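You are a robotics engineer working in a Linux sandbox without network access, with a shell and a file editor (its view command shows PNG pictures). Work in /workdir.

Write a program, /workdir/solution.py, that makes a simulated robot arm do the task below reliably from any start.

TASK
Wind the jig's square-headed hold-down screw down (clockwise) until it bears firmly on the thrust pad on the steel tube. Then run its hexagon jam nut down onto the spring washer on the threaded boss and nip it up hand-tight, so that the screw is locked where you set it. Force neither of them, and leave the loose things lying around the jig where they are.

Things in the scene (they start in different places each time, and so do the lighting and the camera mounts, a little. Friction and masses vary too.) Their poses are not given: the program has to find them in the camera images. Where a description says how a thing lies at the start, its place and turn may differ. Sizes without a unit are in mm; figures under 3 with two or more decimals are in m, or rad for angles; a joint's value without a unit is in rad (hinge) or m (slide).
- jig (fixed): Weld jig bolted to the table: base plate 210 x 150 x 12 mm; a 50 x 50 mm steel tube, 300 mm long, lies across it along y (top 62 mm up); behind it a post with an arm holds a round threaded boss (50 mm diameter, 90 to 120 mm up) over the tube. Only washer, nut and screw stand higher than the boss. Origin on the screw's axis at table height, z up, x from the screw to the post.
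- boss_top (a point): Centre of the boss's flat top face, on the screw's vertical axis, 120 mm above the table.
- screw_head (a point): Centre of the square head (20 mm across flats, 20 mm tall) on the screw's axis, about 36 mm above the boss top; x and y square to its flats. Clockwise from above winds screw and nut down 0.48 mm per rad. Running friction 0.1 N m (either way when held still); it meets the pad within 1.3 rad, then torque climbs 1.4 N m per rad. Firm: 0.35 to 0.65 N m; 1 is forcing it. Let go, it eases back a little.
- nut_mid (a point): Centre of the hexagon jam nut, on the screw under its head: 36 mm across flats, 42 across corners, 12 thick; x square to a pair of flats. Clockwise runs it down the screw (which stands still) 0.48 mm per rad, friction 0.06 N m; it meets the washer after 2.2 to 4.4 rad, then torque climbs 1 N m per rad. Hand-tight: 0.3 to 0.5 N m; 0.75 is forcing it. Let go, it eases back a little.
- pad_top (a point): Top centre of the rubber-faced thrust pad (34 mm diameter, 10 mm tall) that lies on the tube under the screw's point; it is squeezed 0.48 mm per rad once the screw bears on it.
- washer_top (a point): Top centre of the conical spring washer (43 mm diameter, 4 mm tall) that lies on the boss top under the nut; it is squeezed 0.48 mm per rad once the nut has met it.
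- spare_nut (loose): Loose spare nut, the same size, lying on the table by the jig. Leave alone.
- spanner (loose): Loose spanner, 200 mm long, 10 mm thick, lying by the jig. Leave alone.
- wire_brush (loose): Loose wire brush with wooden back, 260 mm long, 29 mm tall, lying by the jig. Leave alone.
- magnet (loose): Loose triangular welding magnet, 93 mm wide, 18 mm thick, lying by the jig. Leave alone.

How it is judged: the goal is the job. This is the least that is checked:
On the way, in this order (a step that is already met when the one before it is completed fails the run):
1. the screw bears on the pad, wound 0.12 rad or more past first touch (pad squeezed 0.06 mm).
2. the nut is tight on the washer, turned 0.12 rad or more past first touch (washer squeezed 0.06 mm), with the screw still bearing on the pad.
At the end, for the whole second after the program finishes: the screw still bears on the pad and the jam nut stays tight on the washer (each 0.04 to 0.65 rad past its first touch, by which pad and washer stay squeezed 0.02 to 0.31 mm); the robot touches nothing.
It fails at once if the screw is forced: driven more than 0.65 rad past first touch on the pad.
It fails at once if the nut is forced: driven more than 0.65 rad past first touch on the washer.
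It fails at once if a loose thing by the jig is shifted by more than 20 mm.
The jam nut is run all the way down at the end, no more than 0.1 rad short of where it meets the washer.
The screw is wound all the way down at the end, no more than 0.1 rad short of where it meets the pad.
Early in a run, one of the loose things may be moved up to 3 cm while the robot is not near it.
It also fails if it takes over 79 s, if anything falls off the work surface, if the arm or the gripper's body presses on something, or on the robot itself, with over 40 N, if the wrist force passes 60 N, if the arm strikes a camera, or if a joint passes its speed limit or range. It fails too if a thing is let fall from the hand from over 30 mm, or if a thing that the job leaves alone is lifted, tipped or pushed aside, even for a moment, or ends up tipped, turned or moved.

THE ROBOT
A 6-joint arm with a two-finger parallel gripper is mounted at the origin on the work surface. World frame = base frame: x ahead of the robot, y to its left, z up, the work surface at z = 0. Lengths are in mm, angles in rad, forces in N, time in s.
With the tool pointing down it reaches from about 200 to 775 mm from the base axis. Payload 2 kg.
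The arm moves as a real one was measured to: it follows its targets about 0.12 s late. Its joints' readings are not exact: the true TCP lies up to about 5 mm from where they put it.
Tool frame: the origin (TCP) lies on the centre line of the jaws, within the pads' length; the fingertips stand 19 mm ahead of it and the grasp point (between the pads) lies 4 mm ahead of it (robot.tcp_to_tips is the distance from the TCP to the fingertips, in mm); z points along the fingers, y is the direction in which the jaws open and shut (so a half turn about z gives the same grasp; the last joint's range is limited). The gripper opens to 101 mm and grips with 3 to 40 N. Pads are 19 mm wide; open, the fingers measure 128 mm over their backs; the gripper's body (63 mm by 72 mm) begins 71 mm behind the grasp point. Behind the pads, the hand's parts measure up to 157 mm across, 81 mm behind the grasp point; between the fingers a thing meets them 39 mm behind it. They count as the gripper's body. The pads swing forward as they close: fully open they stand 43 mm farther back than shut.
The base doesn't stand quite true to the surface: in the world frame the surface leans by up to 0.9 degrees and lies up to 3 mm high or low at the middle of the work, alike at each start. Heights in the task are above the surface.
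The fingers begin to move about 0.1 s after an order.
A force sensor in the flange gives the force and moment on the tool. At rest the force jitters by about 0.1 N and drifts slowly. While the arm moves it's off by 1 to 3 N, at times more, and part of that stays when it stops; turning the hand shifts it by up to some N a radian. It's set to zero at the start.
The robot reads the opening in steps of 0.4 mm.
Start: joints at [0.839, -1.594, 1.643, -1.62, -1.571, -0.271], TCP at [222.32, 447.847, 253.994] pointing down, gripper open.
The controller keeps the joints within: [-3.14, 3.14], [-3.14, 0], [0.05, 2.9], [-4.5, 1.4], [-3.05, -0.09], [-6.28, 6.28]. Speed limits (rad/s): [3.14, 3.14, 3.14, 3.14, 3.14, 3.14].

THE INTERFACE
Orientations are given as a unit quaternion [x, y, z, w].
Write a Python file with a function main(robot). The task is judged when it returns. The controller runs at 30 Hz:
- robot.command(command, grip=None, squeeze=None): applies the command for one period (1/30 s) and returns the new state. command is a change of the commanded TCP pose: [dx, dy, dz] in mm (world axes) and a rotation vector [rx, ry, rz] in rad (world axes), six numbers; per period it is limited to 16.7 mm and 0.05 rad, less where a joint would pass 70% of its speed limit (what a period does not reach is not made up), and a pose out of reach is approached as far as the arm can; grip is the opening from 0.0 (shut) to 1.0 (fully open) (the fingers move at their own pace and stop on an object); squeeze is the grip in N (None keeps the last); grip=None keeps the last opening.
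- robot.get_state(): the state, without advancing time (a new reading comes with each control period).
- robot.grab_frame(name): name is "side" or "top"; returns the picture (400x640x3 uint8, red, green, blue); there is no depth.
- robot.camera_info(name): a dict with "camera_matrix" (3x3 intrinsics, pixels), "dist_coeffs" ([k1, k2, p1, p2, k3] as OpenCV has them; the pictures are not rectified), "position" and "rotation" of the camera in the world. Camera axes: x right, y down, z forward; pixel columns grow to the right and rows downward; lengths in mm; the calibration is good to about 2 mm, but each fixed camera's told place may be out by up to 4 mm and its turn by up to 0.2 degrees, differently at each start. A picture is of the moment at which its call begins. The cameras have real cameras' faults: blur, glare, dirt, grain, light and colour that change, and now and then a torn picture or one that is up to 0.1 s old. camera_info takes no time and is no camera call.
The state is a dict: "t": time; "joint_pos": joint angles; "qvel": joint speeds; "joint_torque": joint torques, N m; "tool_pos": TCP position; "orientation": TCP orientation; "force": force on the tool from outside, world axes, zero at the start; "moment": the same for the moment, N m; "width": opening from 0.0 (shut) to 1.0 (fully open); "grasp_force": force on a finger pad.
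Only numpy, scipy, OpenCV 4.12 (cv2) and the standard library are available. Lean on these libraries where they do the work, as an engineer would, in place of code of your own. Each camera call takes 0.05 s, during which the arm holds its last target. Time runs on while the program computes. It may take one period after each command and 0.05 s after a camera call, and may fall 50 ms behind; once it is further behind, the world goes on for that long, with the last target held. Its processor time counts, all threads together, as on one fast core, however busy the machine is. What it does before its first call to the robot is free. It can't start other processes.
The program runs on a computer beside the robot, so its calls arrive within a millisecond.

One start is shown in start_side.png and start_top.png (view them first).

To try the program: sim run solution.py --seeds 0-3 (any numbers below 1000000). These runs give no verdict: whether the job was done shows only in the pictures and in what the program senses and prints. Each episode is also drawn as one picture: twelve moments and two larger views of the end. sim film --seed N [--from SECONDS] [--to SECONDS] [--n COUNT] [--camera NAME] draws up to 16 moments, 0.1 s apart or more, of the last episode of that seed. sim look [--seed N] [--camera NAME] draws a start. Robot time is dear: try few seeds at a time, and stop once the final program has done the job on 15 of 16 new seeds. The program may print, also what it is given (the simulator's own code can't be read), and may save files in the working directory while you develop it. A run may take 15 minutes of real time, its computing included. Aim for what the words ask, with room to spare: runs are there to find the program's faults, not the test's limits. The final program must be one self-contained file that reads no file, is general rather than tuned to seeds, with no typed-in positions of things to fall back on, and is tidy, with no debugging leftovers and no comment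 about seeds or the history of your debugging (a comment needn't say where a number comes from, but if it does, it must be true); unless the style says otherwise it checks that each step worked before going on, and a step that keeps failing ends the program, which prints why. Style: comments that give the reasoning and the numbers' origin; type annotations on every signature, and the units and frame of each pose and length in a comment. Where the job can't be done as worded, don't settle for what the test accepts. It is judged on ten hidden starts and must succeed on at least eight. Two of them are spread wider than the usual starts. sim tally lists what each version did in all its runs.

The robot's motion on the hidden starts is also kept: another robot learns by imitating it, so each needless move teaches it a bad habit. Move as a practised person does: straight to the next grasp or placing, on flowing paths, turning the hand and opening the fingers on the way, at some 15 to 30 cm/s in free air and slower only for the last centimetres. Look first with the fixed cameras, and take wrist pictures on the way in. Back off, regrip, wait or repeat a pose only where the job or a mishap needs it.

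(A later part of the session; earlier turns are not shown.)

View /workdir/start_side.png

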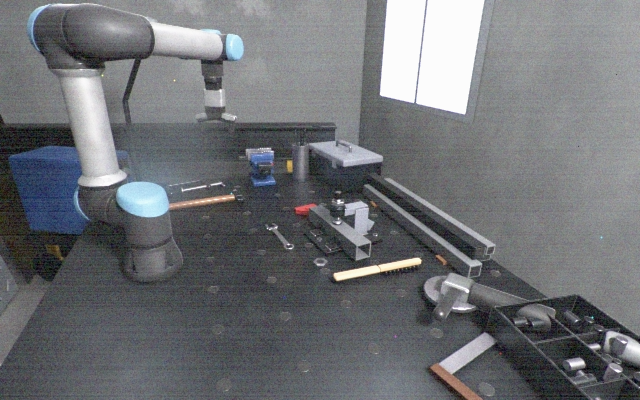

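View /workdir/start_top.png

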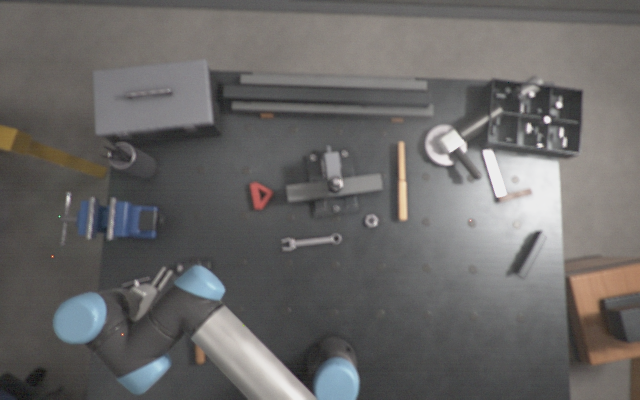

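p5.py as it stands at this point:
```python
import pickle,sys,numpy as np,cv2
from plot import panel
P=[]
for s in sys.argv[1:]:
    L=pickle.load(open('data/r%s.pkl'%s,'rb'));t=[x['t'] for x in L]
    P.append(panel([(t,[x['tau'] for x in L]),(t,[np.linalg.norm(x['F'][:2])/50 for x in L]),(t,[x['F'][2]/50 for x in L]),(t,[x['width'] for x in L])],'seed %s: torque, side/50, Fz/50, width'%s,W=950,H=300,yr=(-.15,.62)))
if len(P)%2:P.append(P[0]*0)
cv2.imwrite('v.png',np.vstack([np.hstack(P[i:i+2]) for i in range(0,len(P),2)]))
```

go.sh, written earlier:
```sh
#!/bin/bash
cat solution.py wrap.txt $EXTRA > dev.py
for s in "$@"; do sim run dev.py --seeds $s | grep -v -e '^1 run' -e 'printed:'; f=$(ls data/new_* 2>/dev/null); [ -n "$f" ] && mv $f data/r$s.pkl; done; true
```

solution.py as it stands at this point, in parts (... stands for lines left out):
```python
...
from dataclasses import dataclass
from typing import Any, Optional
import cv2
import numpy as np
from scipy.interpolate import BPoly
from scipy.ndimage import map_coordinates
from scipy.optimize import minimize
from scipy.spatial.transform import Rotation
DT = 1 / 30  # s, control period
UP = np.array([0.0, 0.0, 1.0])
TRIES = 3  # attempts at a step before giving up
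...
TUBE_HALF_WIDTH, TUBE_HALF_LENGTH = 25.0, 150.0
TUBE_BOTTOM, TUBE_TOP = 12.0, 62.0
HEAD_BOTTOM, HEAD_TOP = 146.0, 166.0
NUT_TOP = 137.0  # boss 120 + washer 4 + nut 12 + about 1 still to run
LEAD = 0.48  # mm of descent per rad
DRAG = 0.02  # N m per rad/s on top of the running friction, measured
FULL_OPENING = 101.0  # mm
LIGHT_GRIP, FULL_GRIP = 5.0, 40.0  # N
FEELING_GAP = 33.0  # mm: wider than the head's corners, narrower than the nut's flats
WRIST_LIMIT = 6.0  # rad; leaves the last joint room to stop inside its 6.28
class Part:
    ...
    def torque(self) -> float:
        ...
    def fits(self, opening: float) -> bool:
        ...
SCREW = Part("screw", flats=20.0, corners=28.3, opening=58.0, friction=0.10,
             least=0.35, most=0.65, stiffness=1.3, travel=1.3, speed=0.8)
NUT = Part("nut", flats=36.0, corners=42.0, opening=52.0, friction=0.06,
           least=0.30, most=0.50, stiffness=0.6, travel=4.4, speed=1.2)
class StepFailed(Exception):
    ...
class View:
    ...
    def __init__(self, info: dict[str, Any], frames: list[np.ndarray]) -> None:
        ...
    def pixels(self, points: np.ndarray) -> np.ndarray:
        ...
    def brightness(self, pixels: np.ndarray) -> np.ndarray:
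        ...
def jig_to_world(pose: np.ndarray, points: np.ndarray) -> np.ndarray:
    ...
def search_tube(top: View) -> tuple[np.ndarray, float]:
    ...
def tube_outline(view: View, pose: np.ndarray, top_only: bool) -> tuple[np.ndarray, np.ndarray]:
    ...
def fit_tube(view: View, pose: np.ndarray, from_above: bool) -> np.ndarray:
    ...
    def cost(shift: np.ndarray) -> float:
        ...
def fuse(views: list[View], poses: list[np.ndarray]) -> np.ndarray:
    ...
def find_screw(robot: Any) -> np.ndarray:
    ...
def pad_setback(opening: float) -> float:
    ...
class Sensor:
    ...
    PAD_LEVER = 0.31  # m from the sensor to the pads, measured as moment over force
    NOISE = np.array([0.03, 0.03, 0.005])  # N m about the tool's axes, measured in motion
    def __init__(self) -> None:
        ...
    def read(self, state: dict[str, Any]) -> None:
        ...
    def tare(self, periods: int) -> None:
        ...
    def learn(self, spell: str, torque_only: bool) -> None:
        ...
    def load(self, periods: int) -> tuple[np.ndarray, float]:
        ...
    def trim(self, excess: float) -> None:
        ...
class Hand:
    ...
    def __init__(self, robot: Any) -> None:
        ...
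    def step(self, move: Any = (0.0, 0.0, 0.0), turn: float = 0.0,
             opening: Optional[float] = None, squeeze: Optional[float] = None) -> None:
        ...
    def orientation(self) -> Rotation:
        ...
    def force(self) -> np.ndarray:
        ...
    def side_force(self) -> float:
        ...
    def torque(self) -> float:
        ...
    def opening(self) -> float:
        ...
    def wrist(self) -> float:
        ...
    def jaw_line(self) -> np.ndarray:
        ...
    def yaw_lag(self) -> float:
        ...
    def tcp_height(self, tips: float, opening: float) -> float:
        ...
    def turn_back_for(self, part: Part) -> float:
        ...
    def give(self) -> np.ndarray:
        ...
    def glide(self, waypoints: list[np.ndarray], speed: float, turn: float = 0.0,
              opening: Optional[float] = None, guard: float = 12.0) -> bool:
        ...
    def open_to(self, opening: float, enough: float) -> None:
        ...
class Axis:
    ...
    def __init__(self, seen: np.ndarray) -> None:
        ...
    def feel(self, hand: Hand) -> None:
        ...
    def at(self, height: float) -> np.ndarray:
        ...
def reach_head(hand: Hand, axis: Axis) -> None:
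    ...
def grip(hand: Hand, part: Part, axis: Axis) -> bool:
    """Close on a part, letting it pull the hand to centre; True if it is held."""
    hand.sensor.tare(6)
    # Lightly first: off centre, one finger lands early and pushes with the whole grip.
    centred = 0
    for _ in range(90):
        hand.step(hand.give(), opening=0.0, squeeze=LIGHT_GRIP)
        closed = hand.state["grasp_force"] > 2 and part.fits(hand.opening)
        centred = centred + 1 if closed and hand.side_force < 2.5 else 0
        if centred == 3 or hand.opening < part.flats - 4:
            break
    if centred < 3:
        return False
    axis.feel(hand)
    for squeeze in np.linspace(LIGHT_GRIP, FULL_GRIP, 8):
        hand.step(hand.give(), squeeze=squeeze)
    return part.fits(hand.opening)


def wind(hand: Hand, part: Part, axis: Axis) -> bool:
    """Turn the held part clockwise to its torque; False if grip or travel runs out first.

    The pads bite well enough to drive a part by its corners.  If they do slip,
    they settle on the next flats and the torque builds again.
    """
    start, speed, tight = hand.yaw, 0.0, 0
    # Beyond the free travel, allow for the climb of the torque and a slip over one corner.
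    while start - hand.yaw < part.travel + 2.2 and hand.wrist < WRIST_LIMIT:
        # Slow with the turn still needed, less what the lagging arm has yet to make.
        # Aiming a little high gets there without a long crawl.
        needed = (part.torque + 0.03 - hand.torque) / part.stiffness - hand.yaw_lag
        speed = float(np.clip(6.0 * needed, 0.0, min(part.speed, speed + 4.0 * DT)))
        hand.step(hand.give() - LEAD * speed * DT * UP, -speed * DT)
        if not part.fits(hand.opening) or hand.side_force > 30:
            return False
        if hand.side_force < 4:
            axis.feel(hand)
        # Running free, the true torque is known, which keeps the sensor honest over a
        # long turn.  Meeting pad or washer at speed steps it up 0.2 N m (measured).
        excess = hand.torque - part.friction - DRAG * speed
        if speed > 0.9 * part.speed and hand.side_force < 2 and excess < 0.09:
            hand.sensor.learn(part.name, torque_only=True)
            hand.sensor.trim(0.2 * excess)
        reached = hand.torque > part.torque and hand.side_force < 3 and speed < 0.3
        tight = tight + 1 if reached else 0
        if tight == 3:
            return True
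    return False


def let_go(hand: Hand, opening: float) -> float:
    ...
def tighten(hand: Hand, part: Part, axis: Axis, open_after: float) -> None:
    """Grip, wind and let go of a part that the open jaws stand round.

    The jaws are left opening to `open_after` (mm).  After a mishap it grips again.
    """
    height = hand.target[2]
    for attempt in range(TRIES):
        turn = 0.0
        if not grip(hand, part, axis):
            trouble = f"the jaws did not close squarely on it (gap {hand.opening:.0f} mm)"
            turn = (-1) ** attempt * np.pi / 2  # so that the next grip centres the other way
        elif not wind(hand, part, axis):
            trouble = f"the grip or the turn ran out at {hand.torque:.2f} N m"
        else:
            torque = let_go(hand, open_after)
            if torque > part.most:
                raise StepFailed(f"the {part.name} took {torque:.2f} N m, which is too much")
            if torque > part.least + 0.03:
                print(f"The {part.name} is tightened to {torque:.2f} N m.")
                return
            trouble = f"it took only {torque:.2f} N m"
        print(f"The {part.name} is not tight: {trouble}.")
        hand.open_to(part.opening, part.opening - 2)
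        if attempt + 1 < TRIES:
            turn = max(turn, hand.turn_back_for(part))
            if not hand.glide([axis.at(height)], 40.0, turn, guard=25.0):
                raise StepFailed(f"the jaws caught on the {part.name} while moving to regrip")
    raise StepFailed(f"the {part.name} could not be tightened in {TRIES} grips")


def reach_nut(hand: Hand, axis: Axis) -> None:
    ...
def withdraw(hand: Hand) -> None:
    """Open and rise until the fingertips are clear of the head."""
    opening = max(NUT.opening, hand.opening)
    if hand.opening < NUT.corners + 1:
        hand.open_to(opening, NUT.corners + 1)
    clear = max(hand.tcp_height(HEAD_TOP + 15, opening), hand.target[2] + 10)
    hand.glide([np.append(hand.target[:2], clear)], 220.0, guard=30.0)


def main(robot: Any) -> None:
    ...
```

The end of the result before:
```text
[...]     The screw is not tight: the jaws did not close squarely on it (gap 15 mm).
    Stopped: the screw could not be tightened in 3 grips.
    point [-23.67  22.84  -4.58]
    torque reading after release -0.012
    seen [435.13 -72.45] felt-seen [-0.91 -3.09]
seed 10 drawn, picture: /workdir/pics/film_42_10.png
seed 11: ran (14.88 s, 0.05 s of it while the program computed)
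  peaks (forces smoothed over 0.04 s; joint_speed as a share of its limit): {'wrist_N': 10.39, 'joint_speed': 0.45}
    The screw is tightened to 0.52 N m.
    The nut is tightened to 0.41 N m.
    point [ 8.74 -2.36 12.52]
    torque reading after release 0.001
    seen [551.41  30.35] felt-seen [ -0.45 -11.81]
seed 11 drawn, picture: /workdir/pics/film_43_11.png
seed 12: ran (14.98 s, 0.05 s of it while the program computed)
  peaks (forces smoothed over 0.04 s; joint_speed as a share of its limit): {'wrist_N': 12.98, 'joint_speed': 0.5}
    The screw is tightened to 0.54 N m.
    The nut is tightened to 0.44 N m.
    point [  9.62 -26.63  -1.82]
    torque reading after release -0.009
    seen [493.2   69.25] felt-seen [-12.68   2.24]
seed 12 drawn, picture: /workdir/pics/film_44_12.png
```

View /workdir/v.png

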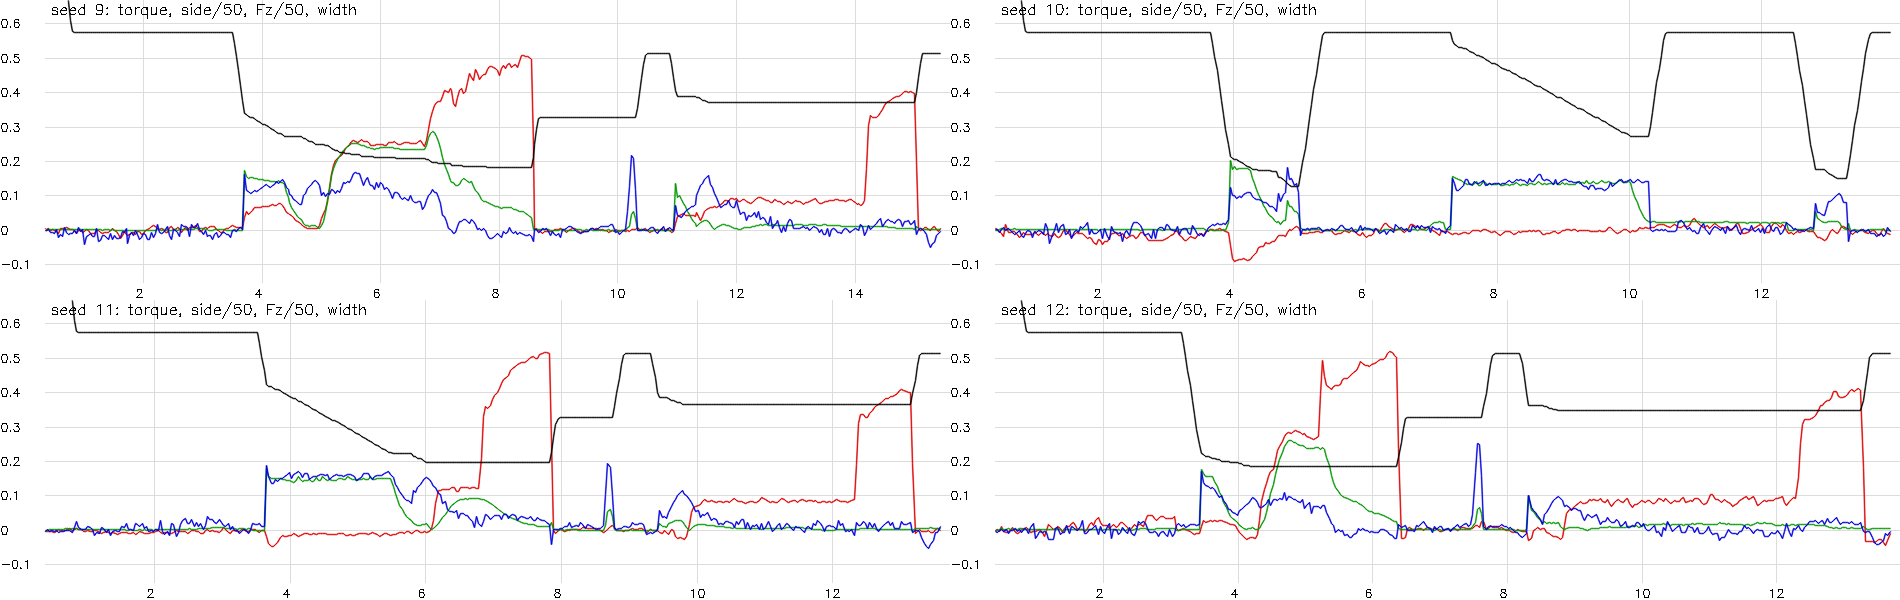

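```bash
cd /workdir; python - <<'E'
s=open('solution.py').read()
def rep(a,b):
    global s
    assert s.count(a)==1,a
    s=s.replace(a,b)
rep('''    for _ in range(90):
        hand.step(hand.give(), opening=0.0, squeeze=LIGHT_GRIP)
''','''    for _ in range(120):
        # While the gap exceeds the corners the other finger is still free: yield faster.
        hurry = 1 + float(np.clip((hand.opening - part.corners) / 3, 0.0, 2.0))
        touching = hand.state["grasp_force"] > 2
        hand.step(hand.give() * (hurry if touching else 1), opening=0.0, squeeze=LIGHT_GRIP)
''')
rep('''closed = hand.state["grasp_force"] > 2 and part.fits(hand.opening)''','''closed = touching and part.fits(hand.opening)''')
rep('''start, speed, tight = hand.yaw, 0.0, 0''','''start, speed, bearing, tight = hand.yaw, 0.0, False, 0''')
rep('''        if speed > 0.9 * part.speed and hand.side_force < 2 and excess < 0.09:
''','''        bearing = bearing or hand.torque > part.least
        if not bearing and excess < 0.09 and speed > 0.9 * part.speed and hand.side_force < 2:
''')
rep('''            if torque > part.most:
                raise StepFailed(f"the {part.name} took {torque:.2f} N m, which is too much")
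            if torque > part.least + 0.03:
                print(f"The {part.name} is tightened to {torque:.2f} N m.")
''','''            if torque > part.least + 0.03:  # the margin covers the reading's noise
                print(f"The {part.name} is tightened to {torque:.2f} N m "
                      f"(wanted: {part.least} to {part.most}).")
''')
rep('''    """Open and rise until the fingertips are clear of the head."""''','''    """Open and rise until the fingertips are clear of the head.

    It does not linger: a released nut was measured to go on easing back for seconds.
    """''')
open('solution.py','w').write(s)
E
cat > stress.txt <<E
_fs=find_screw
def find_screw(robot): return _fs(robot)+np.array([-13,5])
E
EXTRA=stress.txt ./go.sh 10
cat > stress.txt <<E
_lg=let_go;_n=[0]
def let_go(hand,o):
    _n[0]+=1;t=_lg(hand,o);return t-.2 if _n[0] in(1,3) else t
E
EXTRA=stress.txt ./go.sh 13; python p5.py 10 13; cat solution.py; awk 'length>100' solution.py
```

View /workdir/v.png

```text
seed 10: ran (18.67 s)
  peaks (forces smoothed over 0.04 s; joint_speed as a share of its limit): {'wrist_N': 10.22, 'joint_speed': 0.51}
    The screw is not tight: the jaws did not close squarely on it (gap 13 mm).
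    The screw is tightened to 0.50 N m (wanted: 0.35 to 0.65).
    The nut is tightened to 0.42 N m (wanted: 0.3 to 0.5).
    point [-23.61  22.98   4.31]
    torque reading after release 0.007
    seen [435.13 -72.45] felt-seen [13.57 -7.78]
seed 10 drawn, picture: /workdir/pics/film_45_10.png
seed 13: ran (20.48 s, 0.05 s of it while the program computed)
  peaks (forces smoothed over 0.04 s; joint_speed as a share of its limit): {'wrist_N': 9.59, 'joint_speed': 0.5}
    The screw is not tight: it took only 0.30 N m.
    The screw is tightened to 0.51 N m (wanted: 0.35 to 0.65).
    The nut is not tight: it took only 0.19 N m.
    The nut is tightened to 0.40 N m (wanted: 0.3 to 0.5).
    point [-30.08  -0.05   2.72]
    torque reading after release 0.003
    seen [519.4 113.8] felt-seen [ 1.01 -3.87]
seed 13 drawn, picture: /workdir/pics/film_46_13.png
"""Wind a weld jig's hold-down screw onto its pad, then lock it with the jam nut.

The fixed cameras (3 mm a pixel) place the screw's axis to some millimetres but
cannot show how the flats are turned, so the rest is done by feel.  The hand
grips from above, yields to the forces so that it follows the true axis, and
turns until the wrist reads the wanted torque.  Each part takes one grip and one
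sweep of the wrist.

Units are mm, rad, N, N m and s.  Poses are in the world (base) frame unless a
comment says "jig frame" (origin on the screw's axis at table height, y along
the tube, z up) or "tool frame".  Yaw is about world +z: clockwise is negative.
"""
from dataclasses import dataclass
from typing import Any, Optional

import cv2
import numpy as np
from scipy.interpolate import BPoly
from scipy.ndimage import map_coordinates
from scipy.optimize import minimize
from scipy.spatial.transform import Rotation

DT = 1 / 30  # s, control period
UP = np.array([0.0, 0.0, 1.0])
TRIES = 3  # attempts at a step before giving up

# The jig, from the task's description (mm, jig frame).
TUBE_HALF_WIDTH, TUBE_HALF_LENGTH = 25.0, 150.0
TUBE_BOTTOM, TUBE_TOP = 12.0, 62.0
HEAD_BOTTOM, HEAD_TOP = 146.0, 166.0
NUT_TOP = 137.0  # boss 120 + washer 4 + nut 12 + about 1 still to run
LEAD = 0.48  # mm of descent per rad
DRAG = 0.02  # N m per rad/s on top of the running friction, measured

FULL_OPENING = 101.0  # mm
LIGHT_GRIP, FULL_GRIP = 5.0, 40.0  # N
FEELING_GAP = 33.0  # mm: wider than the head's corners, narrower than the nut's flats
WRIST_LIMIT = 6.0  # rad; leaves the last joint room to stop inside its 6.28


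@dataclass(frozen=True)
class Part:
    """A threaded part and how it is to be tightened."""

    name: str
    flats: float  # mm across flats
    corners: float  # mm across corners
    opening: float  # mm between the jaws as they come down round it
    friction: float  # N m while it runs free, from the task
    least: float  # N m, bottom of the task's range
    most: float  # N m, top of the task's range
    stiffness: float  # N m per rad of the hand once it bears, measured
    travel: float  # rad, the most the task says it runs before it bears
    speed: float  # rad/s; it can stop from this within the climb of the torque

    @property
    def torque(self) -> float:
        """The torque to aim for (N m): the middle of the range."""
        return (self.least + self.most) / 2

    def fits(self, opening: float) -> bool:
        """Whether a gap (mm) means this part is held, allowing for the give of the fingers."""
        return self.flats - 4 < opening < self.corners + 1


# The head's opening clears 15 mm of camera and arm error each side.  By the
# nut's turn the axis has been felt, and 5 mm each side is ample.  The nut feels
# softer than its stated 1 N m per rad, as it would if the screw gave with it.
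SCREW = Part("screw", flats=20.0, corners=28.3, opening=58.0, friction=0.10,
             least=0.35, most=0.65, stiffness=1.3, travel=1.3, speed=0.8)
NUT = Part("nut", flats=36.0, corners=42.0, opening=52.0, friction=0.06,
           least=0.30, most=0.50, stiffness=0.6, travel=4.4, speed=1.2)


class StepFailed(Exception):
    """A step could not be done; the message says why."""


# ---------------------------------------------------------------- seeing

class View:
    """A fixed camera's grey picture, to be sampled at world points."""

    def __init__(self, info: dict[str, Any], frames: list[np.ndarray]) -> None:
        self.info = info
        self.position = np.asarray(info["position"], float)  # mm, world
        self.axes = Rotation.from_quat(info["rotation"]).as_matrix()
        # The median over frames removes a torn picture and some of the grain.
        grey = np.median([cv2.cvtColor(f, cv2.COLOR_RGB2GRAY) for f in frames], axis=0)
        self.grey = cv2.GaussianBlur(grey.astype(np.float32), (0, 0), 0.7)

    def pixels(self, points: np.ndarray) -> np.ndarray:
        """Pixels (column, row) of N x 3 world points in mm."""
        local = (points - self.position) @ self.axes
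        return cv2.projectPoints(local, np.zeros(3), np.zeros(3), self.info["camera_matrix"],
                                 self.info["dist_coeffs"])[0][:, 0]

    def brightness(self, pixels: np.ndarray) -> np.ndarray:
        """Grey levels at N x 2 fractional pixels (column, row)."""
        return map_coordinates(self.grey, pixels.T[::-1], order=1, mode="nearest")


def jig_to_world(pose: np.ndarray, points: np.ndarray) -> np.ndarray:
    """Jig-frame points (mm) in the world, for a jig pose (x mm, y mm, yaw rad)."""
    return Rotation.from_rotvec(pose[2] * UP).apply(points) + [pose[0], pose[1], 0.0]


def search_tube(top: View) -> tuple[np.ndarray, float]:
    """Rough jig pose (x mm, y mm, yaw rad; world) and its score, 1 at best.

    The tube's top is a 50 x 300 mm bar, brighter than what lies round it.  Only
    the direction of the edges is scored, so the lighting hardly matters.  Yaw
    is found up to a half turn, which leaves the screw in the same place.
    """
    cell, border = 4.0, 40  # mm; cells that half a tube can span
    xs, ys = np.arange(40.0, 940.0, cell), np.arange(-660.0, 660.0, cell)  # the arm's reach ahead
    grid = np.stack(np.meshgrid(xs, ys, [TUBE_TOP], indexing="ij"), -1).reshape(-1, 3)
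    plan = top.brightness(top.pixels(grid)).reshape(len(xs), len(ys))
    slope = np.stack(np.gradient(cv2.GaussianBlur(np.log(plan + 10), (0, 0), 0.8)), -1)
    slope /= np.linalg.norm(slope, axis=-1, keepdims=True) + 0.02  # grain stays weak

    # Outline points and inward normals (jig frame); the boss hides the middle.
    along = [s * y for s in (-1, 1) for y in range(40, 150, 20)]
    outline = [([(s * TUBE_HALF_WIDTH, y) for y in along], (-s, 0), 1 / 3) for s in (-1, 1)]
    outline += [([(x, s * TUBE_HALF_LENGTH) for x in (-15, -5, 5, 15)], (0, -s), 1 / 6)
                for s in (-1, 1)]
    rows, cols = len(xs) - 2 * border, len(ys) - 2 * border
    best_pose, best_score = np.zeros(3), -1.0
    for yaw in np.radians(np.arange(-90, 90, 3)):
        turn = Rotation.from_rotvec(yaw * UP).as_matrix()[:2, :2]
        score = np.zeros((rows, cols), np.float32)
        for points, normal, weight in outline:
            edge = slope @ (turn @ normal * weight / len(points)).astype(np.float32)
            for i, j in np.rint(points @ turn.T / cell).astype(int) + border:
                score += edge[i:i + rows, j:j + cols]
        _, peak, _, (j, i) = cv2.minMaxLoc(score)
        if peak > best_score:
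            best_pose, best_score = np.array([xs[i + border], ys[j + border], yaw]), peak
    return best_pose, best_score


def tube_outline(view: View, pose: np.ndarray, top_only: bool) -> tuple[np.ndarray, np.ndarray]:
    """Points on the tube's silhouette (mm, jig frame) and outward normals in the picture.

    An edge is on the silhouette when just one of its two faces is seen.
    """
    centre = np.array([0.0, 0.0, (TUBE_TOP + TUBE_BOTTOM) / 2])
    half = np.array([TUBE_HALF_WIDTH, TUBE_HALF_LENGTH, (TUBE_TOP - TUBE_BOTTOM) / 2])
    eye = Rotation.from_rotvec(-pose[2] * UP).apply(view.position - [pose[0], pose[1], 0]) - centre
    middle = view.pixels(jig_to_world(pose, centre[None]))[0]
    points, normals = [], []
    for run, a, b in ((0, 1, 2), (1, 0, 2), (2, 0, 1)):
        for sa, sb in ((-1, -1), (-1, 1), (1, -1), (1, 1)):
            if (sa * eye[a] > half[a]) == (sb * eye[b] > half[b]):
                continue
            if top_only and (b, sb) != (2, 1):
                continue
            edge = np.zeros((24 if run == 1 else 10, 3))
            edge[:, run] = np.linspace(5 - half[run], half[run] - 5, len(edge))
            edge[:, a], edge[:, b] = sa * half[a], sb * half[b]
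            if run == 1:
                edge = edge[np.abs(edge[:, 1]) > 35]  # clear of boss and post
            ends = view.pixels(jig_to_world(pose, edge[[0, -1]] + centre))
            dx, dy = (ends[1] - ends[0]) / np.linalg.norm(ends[1] - ends[0])
            normal = np.array([dy, -dx])
            points.append(edge + centre)
            normals.append(np.tile(normal * np.sign(normal @ (ends[0] - middle)), (len(edge), 1)))
    return np.vstack(points), np.vstack(normals)


def fit_tube(view: View, pose: np.ndarray, from_above: bool) -> np.ndarray:
    """The jig pose (x mm, y mm, yaw rad; world) near `pose` that best fits one picture.

    From above the tube's walls may be light or dark, so only the edges of its
    top count.  From the side the yaw is seen poorly and is kept as given.
    """
    points, normals = tube_outline(view, pose, from_above)
    scale = np.diag([1.0, 1.0, 1 / TUBE_HALF_LENGTH])[:3 if from_above else 2]

    def cost(shift: np.ndarray) -> float:
        pixels = view.pixels(jig_to_world(pose + shift @ scale, points))
        step = view.brightness(pixels - normals) - view.brightness(pixels + normals)
        return -float(np.mean(np.arcsinh(step / 10)))  # no glint may outvote the rest

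    # Start from the best of a coarse grid: the cameras disagree by up to 15 mm.
    span = [0.0] if from_above else np.arange(-15.0, 16.0, 3.0)
    start = min((np.array([x, y, 0.0])[:len(scale)] for x in span for y in span), key=cost)
    simplex = start + np.vstack([np.zeros(len(scale)), 2 * np.eye(len(scale))])
    fit = minimize(cost, start, method="Nelder-Mead",
                   options={"initial_simplex": simplex, "xatol": 0.1, "fatol": 1.0})
    return pose + fit.x @ scale


def fuse(views: list[View], poses: list[np.ndarray]) -> np.ndarray:
    """The axis (x, y in mm, world) nearest to every camera's line of sight to the tube."""
    normal, right = np.outer(UP, UP), TUBE_TOP * UP  # the height is known about as well
    for view, pose in zip(views, poses):
        point = np.array([pose[0], pose[1], TUBE_TOP])
        ray = (point - view.position) / np.linalg.norm(point - view.position)
        across = np.eye(3) - np.outer(ray, ray)
        normal, right = normal + across, right + across @ point
    return np.linalg.solve(normal, right)[:2]


def find_screw(robot: Any) -> np.ndarray:
    """The screw's axis (x, y in mm, world) as the two fixed cameras see it."""
    for _ in range(TRIES):
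        top, side = (View(robot.camera_info(name), [robot.grab_frame(name) for _ in range(3)])
                     for name in ("top", "side"))
        rough, score = search_tube(top)
        if score < 0.6:  # measured: the tube scores over 0.7, other things under 0.6
            continue
        above = fit_tube(top, rough, from_above=True)
        beside = fit_tube(side, above, from_above=False)
        if np.linalg.norm(beside[:2] - above[:2]) > 22:  # beyond the cameras' stated errors
            return above[:2]
        return fuse([top, side], [above, beside])
    raise StepFailed(f"the jig's tube is not in the top picture (best score {score:.2f})")


# ---------------------------------------------------------------- moving and feeling

def pad_setback(opening: float) -> float:
    """How far (mm) the fingertips stand behind their shut position at an opening (mm).

    The pads ride on an arc.  This one (55 mm radius) gives the stated 43 mm when
    fully open and matched touches on the jig at 0, 32 and 46 mm.
    """
    radius, offset = 55.0, 3.2
    return float(np.sqrt(radius**2 - offset**2) - np.sqrt(radius**2 - (offset + opening / 2)**2))


class Sensor:
    """The wrist sensor, freed of the error that turning the hand puts in it.

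    The force reading was measured to wander by up to 19 N as the hand turns, and
    the torque by 0.3 N m, more than the nut's whole range.  But the moment wanders
    just as if the false force acted at one point near the flange, a different one
    at each start.  That point is fitted whenever the true load is steady.  Moments
    about it give the true torque and, over the tool's length, the true side force.
    """

    PAD_LEVER = 0.31  # m from the sensor to the pads, measured as moment over force
    NOISE = np.array([0.03, 0.03, 0.005])  # N m about the tool's axes, measured in motion

    def __init__(self) -> None:
        self.readings: list[np.ndarray] = []  # force (N) and moment (N m), tool frame
        self.zero = np.zeros(6)
        self.point = np.zeros(3)  # m from the sensor, tool frame
        self.spells: dict[str, tuple[np.ndarray, np.ndarray]] = {}

    def read(self, state: dict[str, Any]) -> None:
        """Keep a new reading."""
        loads = np.array([state["force"], state["moment"]])
        tool_loads = Rotation.from_quat(state["orientation"]).apply(loads, inverse=True)
        self.readings = self.readings[-5:] + [tool_loads.ravel()]

    def tare(self, periods: int) -> None:
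        """Take the last few readings, made while touching nothing, as zero."""
        self.zero = np.mean(self.readings[-periods:], axis=0)

    def learn(self, spell: str, torque_only: bool) -> None:
        """Add the last reading to a named spell of steady load, and refit the point."""
        force, moment = self.readings[-1].reshape(2, 3)
        if torque_only:
            force = force - self.load(1)[0]
        weight = np.array([not torque_only, not torque_only, True]) / self.NOISE
        # moment = point x force + the spell's own steady moment
        rows = np.hstack([np.cross(np.eye(3), force).T, np.eye(3)]) * weight[:, None]
        normal, right = self.spells.get(spell, (1e-6 * np.eye(6), np.zeros(6)))
        self.spells[spell] = normal + rows.T @ rows, right + rows.T @ (moment * weight)
        total, total_right = np.eye(3) / 0.03**2, np.zeros(3)  # expected within some 30 mm
        for normal, right in self.spells.values():
            steady = normal[:3, 3:] @ np.linalg.inv(normal[3:, 3:])  # eliminates that moment
            total += normal[:3, :3] - steady @ normal[3:, :3]
            total_right += right[:3] - steady @ right[3:]
        self.point = np.linalg.solve(total, total_right)

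    def load(self, periods: int) -> tuple[np.ndarray, float]:
        """Force on the pads (N, tool frame) and torque against a clockwise turn (N m).

        Both are means over the last few periods.
        """
        force, moment = (np.mean(self.readings[-periods:], axis=0) - self.zero).reshape(2, 3)
        bending = (moment - np.cross(self.point, force)) / (self.PAD_LEVER - self.point[2])
        contact = np.array([bending[1], -bending[0], force[2]])
        # Tool z points down, so a part that resists a clockwise turn gives a negative moment.
        return contact, float(np.cross(self.point, force - contact)[2] - moment[2])

    def trim(self, excess: float) -> None:
        """Shift the zero so that the torque reads `excess` (N m) less."""
        self.zero[5] -= excess


class Hand:
    """The downward-pointing hand: its commanded pose and what it feels."""

    def __init__(self, robot: Any) -> None:
        self.robot = robot
        self.sensor = Sensor()
        self.state = robot.get_state()
        self.sensor.read(self.state)
        self.target = np.array(self.state["tool_pos"], float)  # mm, commanded TCP
        self.start_turn = self.orientation
        self.yaw = 0.0  # rad, commanded turn since the start

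    def step(self, move: Any = (0.0, 0.0, 0.0), turn: float = 0.0,
             opening: Optional[float] = None, squeeze: Optional[float] = None) -> None:
        """One period: move (mm, world), turn (rad of yaw), opening (mm), squeeze (N)."""
        grip = None if opening is None else opening / FULL_OPENING
        self.state = self.robot.command([*move, 0.0, 0.0, turn], grip, squeeze)
        self.sensor.read(self.state)
        self.target = self.target + move
        self.yaw += turn

    @property
    def orientation(self) -> Rotation:
        """The tool frame in the world."""
        return Rotation.from_quat(self.state["orientation"])

    @property
    def force(self) -> np.ndarray:
        """Contact force on the pads (N, world)."""
        return self.orientation.apply(self.sensor.load(1)[0])

    @property
    def side_force(self) -> float:
        """Size of the contact force across the tool (N)."""
        return float(np.linalg.norm(self.force[:2]))

    @property
    def torque(self) -> float:
        """Torque (N m) resisting a clockwise turn."""
        return self.sensor.load(2)[1]

    @property
    def opening(self) -> float:
        """Gap between the pads (mm)."""
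        return self.state["width"] * FULL_OPENING

    @property
    def wrist(self) -> float:
        """The last joint's angle (rad); it grows as the hand turns clockwise."""
        return self.state["joint_pos"][5]

    @property
    def jaw_line(self) -> np.ndarray:
        """The direction in which the jaws open (x, y; world)."""
        return self.orientation.apply([0.0, 1.0, 0.0])[:2]

    @property
    def yaw_lag(self) -> float:
        """Clockwise turn (rad) that is commanded but not yet made."""
        commanded = Rotation.from_rotvec(self.yaw * UP) * self.start_turn
        return float((self.orientation * commanded.inv()).as_rotvec()[2])

    def tcp_height(self, tips: float, opening: float) -> float:
        """TCP height (mm) that puts the fingertips at height `tips` (mm) at an opening (mm)."""
        return tips + self.robot.tcp_to_tips - pad_setback(opening)

    def turn_back_for(self, part: Part) -> float:
        """Anticlockwise turn (rad) that leaves the wrist a part's travel and 1 rad more."""
        return self.wrist + part.travel + 1.0 - WRIST_LIMIT

    def give(self) -> np.ndarray:
        """This period's move (mm, world) that yields to the contact force.

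        Arm and fingers were measured at some 6 N/mm sideways, so the gain settles
        in about 0.2 s, as fast as the arm's 0.12 s delay allows.  Vertically they
        are stiffer and the reading is noisier.
        """
        return np.clip(self.force * [0.025, 0.025, 0.006], -0.7, 0.7)

    def glide(self, waypoints: list[np.ndarray], speed: float, turn: float = 0.0,
              opening: Optional[float] = None, guard: float = 12.0) -> bool:
        """Follow the Bezier curve from here through control points (mm, world).

        Peak speed is `speed` (mm/s); the turn (rad of yaw) is made on the way.
        Stops and returns False if the hand meets more than `guard` N.
        """
        curve = BPoly(np.array([self.target, *waypoints])[:, None], [0, 1])
        path = curve(np.linspace(0, 1, 200))
        length = np.r_[0, np.cumsum(np.linalg.norm(np.diff(path, axis=0), axis=1))]
        # The smoothstep's peak is 1.5 times its mean; 1.3 rad/s is within the controller's limit.
        duration = max(1.5 * length[-1] / speed, 1.5 * abs(turn) / 1.3, 0.3)
        phase = np.linspace(0, 1, int(duration / DT) + 2)[1:]
        yaw = self.yaw
        for done in phase**2 * (3 - 2 * phase):
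            point = curve(np.interp(done * length[-1], length, np.linspace(0, 1, 200)))
            self.step(point - self.target, yaw + done * turn - self.yaw, opening)
            if np.linalg.norm(self.force) > guard:
                return False
            if turn:  # turning with nothing in hand shows up the sensor's error
                self.sensor.learn("free air", torque_only=False)
        return True

    def open_to(self, opening: float, enough: float) -> None:
        """Open towards `opening` (mm), returning once the gap is `enough` (mm)."""
        for _ in range(45):
            self.step(opening=opening)
            if self.opening >= enough:
                return
        raise StepFailed("the fingers do not open")


class Axis:
    """The screw's axis (x, y in mm, world, as the arm reckons), refined by feel.

    Head and nut are symmetric, so the jaws' mid-plane passes through the axis
    whenever they hold one without side force.  Planes at different yaws cross
    on it; the cameras' estimate fills in until the hand has turned.
    """

    def __init__(self, seen: np.ndarray) -> None:
        self.normal = 0.05 * np.eye(2)
        self.right = 0.05 * seen

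    def feel(self, hand: Hand) -> None:
        """Take in the jaws' present mid-plane."""
        jaw = hand.jaw_line
        self.normal += np.outer(jaw, jaw)
        self.right += jaw * (jaw @ hand.state["tool_pos"][:2])

    def at(self, height: float) -> np.ndarray:
        """The point of the axis (mm, world) at a height (mm)."""
        return np.append(np.linalg.solve(self.normal, self.right), height)


# ---------------------------------------------------------------- the job

def reach_head(hand: Hand, axis: Axis) -> None:
    """Swing across and down in one curve until the open jaws stand round the head."""
    # Tips just above the head's underside: 12 mm over the nut, more than the height errors.
    goal = axis.at(hand.tcp_height(HEAD_BOTTOM + 3, SCREW.flats))
    above = axis.at(hand.target[2])
    # Closing centres the hand along the jaws' line only, so lay that line where the
    # cameras know least: along the side camera's sight.  Getting there anticlockwise
    # winds the wrist back, which leaves it room to run both screw and nut down.
    sight = goal - hand.robot.camera_info("side")["position"]
    turn = (np.arctan2(sight[1], sight[0]) - np.arctan2(*hand.jaw_line[::-1])) % np.pi
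    if not hand.glide([above, above, goal], 290.0, turn, SCREW.opening):
        raise StepFailed("the hand met something on its way to the screw's head")


def grip(hand: Hand, part: Part, axis: Axis) -> bool:
    """Close on a part, letting it pull the hand to centre; True if it is held."""
    hand.sensor.tare(6)
    # Lightly first: off centre, one finger lands early and pushes with the whole grip.
    centred = 0
    for _ in range(120):
        # While the gap exceeds the corners the other finger is still free: yield faster.
        hurry = 1 + float(np.clip((hand.opening - part.corners) / 3, 0.0, 2.0))
        touching = hand.state["grasp_force"] > 2
        hand.step(hand.give() * (hurry if touching else 1), opening=0.0, squeeze=LIGHT_GRIP)
        closed = touching and part.fits(hand.opening)
        centred = centred + 1 if closed and hand.side_force < 2.5 else 0
        if centred == 3 or hand.opening < part.flats - 4:
            break
    if centred < 3:
        return False
    axis.feel(hand)
    for squeeze in np.linspace(LIGHT_GRIP, FULL_GRIP, 8):
        hand.step(hand.give(), squeeze=squeeze)
    return part.fits(hand.opening)


def wind(hand: Hand, part: Part, axis: Axis) -> bool:
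    """Turn the held part clockwise to its torque; False if grip or travel runs out first.

    The pads bite well enough to drive a part by its corners.  If they do slip,
    they settle on the next flats and the torque builds again.
    """
    start, speed, bearing, tight = hand.yaw, 0.0, False, 0
    # Beyond the free travel, allow for the climb of the torque and a slip over one corner.
    while start - hand.yaw < part.travel + 2.2 and hand.wrist < WRIST_LIMIT:
        # Slow with the turn still needed, less what the lagging arm has yet to make.
        # Aiming a little high gets there without a long crawl.
        needed = (part.torque + 0.03 - hand.torque) / part.stiffness - hand.yaw_lag
        speed = float(np.clip(6.0 * needed, 0.0, min(part.speed, speed + 4.0 * DT)))
        hand.step(hand.give() - LEAD * speed * DT * UP, -speed * DT)
        if not part.fits(hand.opening) or hand.side_force > 30:
            return False
        if hand.side_force < 4:
            axis.feel(hand)
        # Running free, the true torque is known, which keeps the sensor honest over a
        # long turn.  Meeting pad or washer at speed steps it up 0.2 N m (measured).
        excess = hand.torque - part.friction - DRAG * speed
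        bearing = bearing or hand.torque > part.least
        if not bearing and excess < 0.09 and speed > 0.9 * part.speed and hand.side_force < 2:
            hand.sensor.learn(part.name, torque_only=True)
            hand.sensor.trim(0.2 * excess)
        reached = hand.torque > part.torque and hand.side_force < 3 and speed < 0.3
        tight = tight + 1 if reached else 0
        if tight == 3:
            return True
    return False


def let_go(hand: Hand, opening: float) -> float:
    """Open towards `opening` (mm) and return the torque (N m) that was being held.

    The drop in the reading as the jaws leave does not depend on the sensor's zero.
    """
    held = hand.sensor.load(3)[1]
    hand.open_to(opening, min(hand.opening + 3, opening - 1))
    for _ in range(2):
        hand.step()
    return held - hand.torque


def tighten(hand: Hand, part: Part, axis: Axis, open_after: float) -> None:
    """Grip, wind and let go of a part that the open jaws stand round.

    The jaws are left opening to `open_after` (mm).  After a mishap it grips again.
    """
    height = hand.target[2]
    for attempt in range(TRIES):
        turn = 0.0
        if not grip(hand, part, axis):
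            trouble = f"the jaws did not close squarely on it (gap {hand.opening:.0f} mm)"
            turn = (-1) ** attempt * np.pi / 2  # so that the next grip centres the other way
        elif not wind(hand, part, axis):
            trouble = f"the grip or the turn ran out at {hand.torque:.2f} N m"
        else:
            torque = let_go(hand, open_after)
            if torque > part.least + 0.03:  # the margin covers the reading's noise
                print(f"The {part.name} is tightened to {torque:.2f} N m "
                      f"(wanted: {part.least} to {part.most}).")
                return
            trouble = f"it took only {torque:.2f} N m"
        print(f"The {part.name} is not tight: {trouble}.")
        hand.open_to(part.opening, part.opening - 2)
        if attempt + 1 < TRIES:
            turn = max(turn, hand.turn_back_for(part))
            if not hand.glide([axis.at(height)], 40.0, turn, guard=25.0):
                raise StepFailed(f"the jaws caught on the {part.name} while moving to regrip")
    raise StepFailed(f"the {part.name} could not be tightened in {TRIES} grips")


def reach_nut(hand: Hand, axis: Axis) -> None:
    """Slide down from the head until the open jaws stand round the nut.

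    The nut is 12 mm thick with a wider washer below it, and heights may be 8 mm
    out.  So the jaws first stay narrower than the nut and find its top on the
    way; spreading them then lifts the tips off it without backing up.
    """
    hand.sensor.tare(2)
    lowest = hand.tcp_height(NUT_TOP - 10, FEELING_GAP)
    while hand.force[2] < 3.0:
        if hand.target[2] < lowest:
            raise StepFailed("the nut's top was not found under the head")
        onto_axis = np.clip(axis.at(hand.target[2]) - hand.target, -0.7, 0.7)
        hand.step(onto_axis - 12.0 * DT * UP)  # at 12 mm/s the touch peaks near 10 N
    touch = hand.state["tool_pos"][2]
    top = touch - hand.tcp_height(0.0, hand.opening)  # mm, as the arm reckons
    if top > NUT_TOP + 12:
        raise StepFailed("the fingertips met something above the nut")
    hand.step((touch - hand.target[2]) * UP, opening=NUT.opening)  # drop the arm's lag
    hand.open_to(NUT.opening, NUT.corners + 2)
    # Tips 9 mm down the nut's side: 3 mm clear of the washer when it is home.
    goal = axis.at(hand.tcp_height(top - 9, NUT.flats))
    if not hand.glide([goal], 40.0, max(0.0, hand.turn_back_for(NUT))):
        raise StepFailed("the jaws did not pass down round the nut")


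def withdraw(hand: Hand) -> None:
    """Open and rise until the fingertips are clear of the head.

    It does not linger: a released nut was measured to go on easing back for seconds.
    """
    opening = max(NUT.opening, hand.opening)
    if hand.opening < NUT.corners + 1:
        hand.open_to(opening, NUT.corners + 1)
    clear = max(hand.tcp_height(HEAD_TOP + 15, opening), hand.target[2] + 10)
    hand.glide([np.append(hand.target[:2], clear)], 220.0, guard=30.0)


def main(robot: Any) -> None:
    """Do the job, or say why not."""
    try:
        axis = Axis(find_screw(robot))
    except StepFailed as failure:
        print(f"Stopped: {failure}.")
        return
    hand = Hand(robot)
    try:
        reach_head(hand, axis)
        tighten(hand, SCREW, axis, open_after=FEELING_GAP)
        reach_nut(hand, axis)
        tighten(hand, NUT, axis, open_after=NUT.opening)
    except StepFailed as failure:
        print(f"Stopped: {failure}.")
    withdraw(hand)
```

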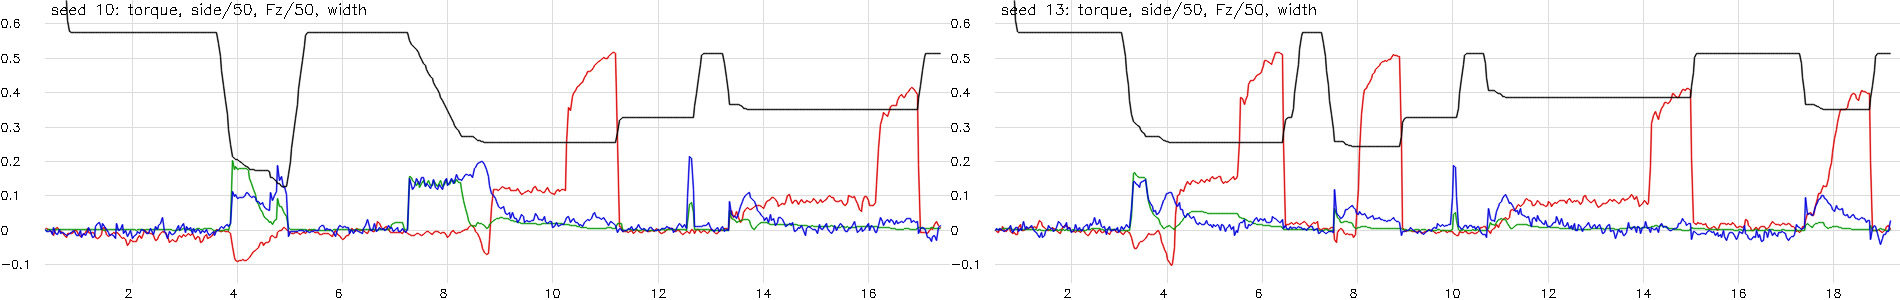

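```bash
cd /workdir; python - <<'E'
s=open('solution.py').read()
def rep(a,b):
    global s
    assert s.count(a)==1,a
    s=s.replace(a,b)
rep('''    while hand.force[2] < 3.0:
''','''    # In motion the wrist may be 3 N out, so a light touch counts only if a pad feels it too.
    while hand.force[2] < (3.0 if hand.state["grasp_force"] > 0.5 else 9.0):
''')
rep('some 6 N/mm','some 7 N/mm')
rep('the cameras disagree by up to 15 mm.','the cameras can disagree by some 15 mm.')
rep('# beyond the cameras\' stated errors','# mm: the side fit went astray')
rep('move: Any =','move: ArrayLike =')
rep('import numpy as np\n','import numpy as np\nfrom numpy.typing import ArrayLike\n')
rep('''    for run, a, b in ((0''','''    # Each edge of the box runs along one axis and joins faces on side sa of axis a, sb of b.
    for run, a, b in ((0''')
rep('''            if run == 1:
                edge = edge[np.abs(edge[:, 1]) > 35]  # clear of boss and post''','''            if run == 1:
                edge = edge[np.abs(edge[:, 1]) > 35]  # mm; clear of boss and post''')
rep('''        self.normal = 0.05 * np.eye(2)
''','''        # Least-squares sums; the cameras weigh a twentieth of one felt plane.
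        self.normal = 0.05 * np.eye(2)
''')
rep('''    # Lightly first: off centre, one finger lands early and pushes with the whole grip.
''','''    # Lightly first: off centre, one finger lands early and pushes the hand sideways.
''')
open('solution.py','w').write(s)
E
sim run solution.py --seeds 1000-1007 | grep -v -e printed: -e drawn
```

```text
seed 1000: ran (14.02 s, 0.05 s of it while the program computed)
  peaks (forces smoothed over 0.04 s; joint_speed as a share of its limit): {'wrist_N': 9.69, 'joint_speed': 0.6}
    The screw is tightened to 0.52 N m (wanted: 0.35 to 0.65).
    The nut is tightened to 0.41 N m (wanted: 0.3 to 0.5).
seed 1001: ran (13.58 s, 0.05 s of it while the program computed)
  peaks (forces smoothed over 0.04 s; joint_speed as a share of its limit): {'wrist_N': 10.69, 'joint_speed': 0.46}
    The screw is tightened to 0.51 N m (wanted: 0.35 to 0.65).
    The nut is tightened to 0.40 N m (wanted: 0.3 to 0.5).
seed 1002: ran (14.88 s, 0.05 s of it while the program computed)
  peaks (forces smoothed over 0.04 s; joint_speed as a share of its limit): {'wrist_N': 10.1, 'joint_speed': 0.45}
    The screw is tightened to 0.51 N m (wanted: 0.35 to 0.65).
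    The nut is tightened to 0.42 N m (wanted: 0.3 to 0.5).
seed 1003: ran (14.5 s)
  peaks (forces smoothed over 0.04 s; joint_speed as a share of its limit): {'wrist_N': 9.64, 'joint_speed': 0.51}
    The screw is tightened to 0.51 N m (wanted: 0.35 to 0.65).
    The nut is tightened to 0.40 N m (wanted: 0.3 to 0.5).
seed 1004: ran (14.35 s, 0.05 s of it while the program computed)
  peaks (forces smoothed over 0.04 s; joint_speed as a share of its limit): {'wrist_N': 9.24, 'joint_speed': 0.48}
    The screw is tightened to 0.50 N m (wanted: 0.35 to 0.65).
    The nut is tightened to 0.42 N m (wanted: 0.3 to 0.5).
seed 1005: ran (13.03 s)
  peaks (forces smoothed over 0.04 s; joint_speed as a share of its limit): {'wrist_N': 11.32, 'joint_speed': 0.5}
    The screw is tightened to 0.51 N m (wanted: 0.35 to 0.65).
    The nut is tightened to 0.42 N m (wanted: 0.3 to 0.5).
seed 1006: ran (14.18 s, 0.05 s of it while the program computed)
  peaks (forces smoothed over 0.04 s; joint_speed as a share of its limit): {'wrist_N': 10.78, 'joint_speed': 0.49}
    The screw is tightened to 0.50 N m (wanted: 0.35 to 0.65).
    The nut is tightened to 0.45 N m (wanted: 0.3 to 0.5).
seed 1007: ran (13.55 s, 0.05 s of it while the program computed)
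  peaks (forces smoothed over 0.04 s; joint_speed as a share of its limit): {'wrist_N': 8.63, 'joint_speed': 0.47}
    The screw is tightened to 0.57 N m (wanted: 0.35 to 0.65).
    The nut is tightened to 0.42 N m (wanted: 0.3 to 0.5).
8 run
```

```bash
cd /workdir; sim run solution.py --seeds 1008-1015 | grep -v -e printed: -e drawn; cp $(ls pics/film_*_1012.png) v.png
```

View /workdir/v.png

```text
seed 1008: ran (15.1 s, 0.07 s of it while the program computed)
  peaks (forces smoothed over 0.04 s; joint_speed as a share of its limit): {'wrist_N': 11.6, 'joint_speed': 0.49}
    The screw is tightened to 0.52 N m (wanted: 0.35 to 0.65).
    The nut is tightened to 0.42 N m (wanted: 0.3 to 0.5).
seed 1009: ran (13.62 s, 0.06 s of it while the program computed)
  peaks (forces smoothed over 0.04 s; joint_speed as a share of its limit): {'wrist_N': 7.24, 'joint_speed': 0.45}
    The screw is tightened to 0.53 N m (wanted: 0.35 to 0.65).
    The nut is tightened to 0.40 N m (wanted: 0.3 to 0.5).
seed 1010: ran (15.13 s)
  peaks (forces smoothed over 0.04 s; joint_speed as a share of its limit): {'wrist_N': 11.0, 'joint_speed': 0.45}
    The screw is tightened to 0.51 N m (wanted: 0.35 to 0.65).
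    The nut is tightened to 0.43 N m (wanted: 0.3 to 0.5).
seed 1011: ran (15.3 s)
  peaks (forces smoothed over 0.04 s; joint_speed as a share of its limit): {'wrist_N': 9.93, 'joint_speed': 0.43}
    The screw is tightened to 0.52 N m (wanted: 0.35 to 0.65).
    The nut is tightened to 0.42 N m (wanted: 0.3 to 0.5).
seed 1012: ran (14.23 s)
  peaks (forces smoothed over 0.04 s; joint_speed as a share of its limit): {'wrist_N': 9.59, 'joint_speed': 0.49}
    The screw is tightened to 0.52 N m (wanted: 0.35 to 0.65).
    The nut is tightened to 0.43 N m (wanted: 0.3 to 0.5).
seed 1013: ran (13.53 s)
  peaks (forces smoothed over 0.04 s; joint_speed as a share of its limit): {'wrist_N': 8.66, 'joint_speed': 0.45}
    The screw is tightened to 0.51 N m (wanted: 0.35 to 0.65).
    The nut is tightened to 0.42 N m (wanted: 0.3 to 0.5).
seed 1014: ran (14.93 s)
  peaks (forces smoothed over 0.04 s; joint_speed as a share of its limit): {'wrist_N': 9.76, 'joint_speed': 0.48}
    The screw is tightened to 0.50 N m (wanted: 0.35 to 0.65).
    The nut is tightened to 0.41 N m (wanted: 0.3 to 0.5).
seed 1015: ran (15.12 s, 0.05 s of it while the program computed)
  peaks (forces smoothed over 0.04 s; joint_speed as a share of its limit): {'wrist_N': 10.1, 'joint_speed': 0.49}
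    The screw is tightened to 0.50 N m (wanted: 0.35 to 0.65).
    The nut is tightened to 0.41 N m (wanted: 0.3 to 0.5).
8 run
```

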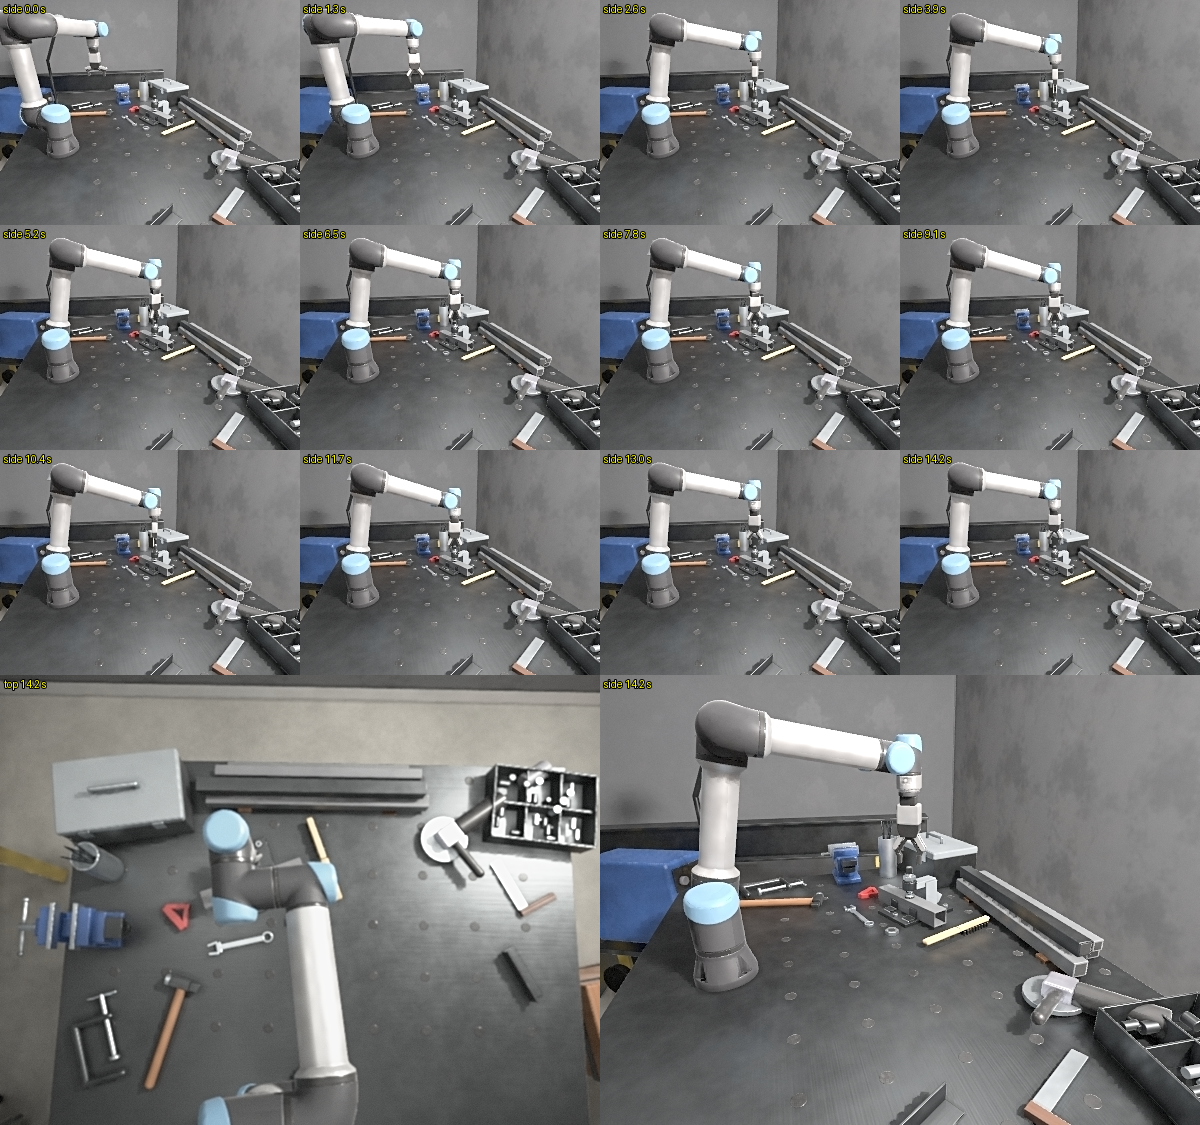

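```bash
cd /workdir; sim tally solution.py | tail -8; mkdir -p dev; mv *.txt go.sh an.py p?.py plot.py probe.py show.py tv.py v.py vis.py exp.py dev.py v.png top.png side.png data dev/; rm -rf __pycache__; ls; python -c "import ast;ast.parse(open('solution.py').read())"; grep -n -i -e seed -e 'open(' solution.py
```

```text
version 15, dev.py: 4 runs, on seeds 5-8; peak wrist force 10 N, highest fall 0 mm, largest shift of a thing to be left alone 0 mm
version 16, dev.py: 1 runs, on seeds 9; peak wrist force 15 N, highest fall 0 mm, largest shift of a thing to be left alone 0 mm
version 17, dev.py: 1 runs, on seeds 10; peak wrist force 10 N, highest fall 0 mm, largest shift of a thing to be left alone 0 mm
version 18, dev.py: 1 runs, on seeds 11; peak wrist force 10 N, highest fall 0 mm, largest shift of a thing to be left alone 0 mm
version 19, dev.py: 1 runs, on seeds 12; peak wrist force 13 N, highest fall 0 mm, largest shift of a thing to be left alone 0 mm
version 20, dev.py: 1 runs, on seeds 10; peak wrist force 10 N, highest fall 0 mm, largest shift of a thing to be left alone 0 mm
version 21, dev.py: 1 runs, on seeds 13; peak wrist force 10 N, highest fall 0 mm, largest shift of a thing to be left alone 0 mm
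version 22, solution.py as it stands: 16 runs, on seeds 1000-1015; peak wrist force 12 N, highest fall 0 mm, largest shift of a thing to be left alone 0 mm
dev
pics
solution.py
start_side.png
start_top.png
```

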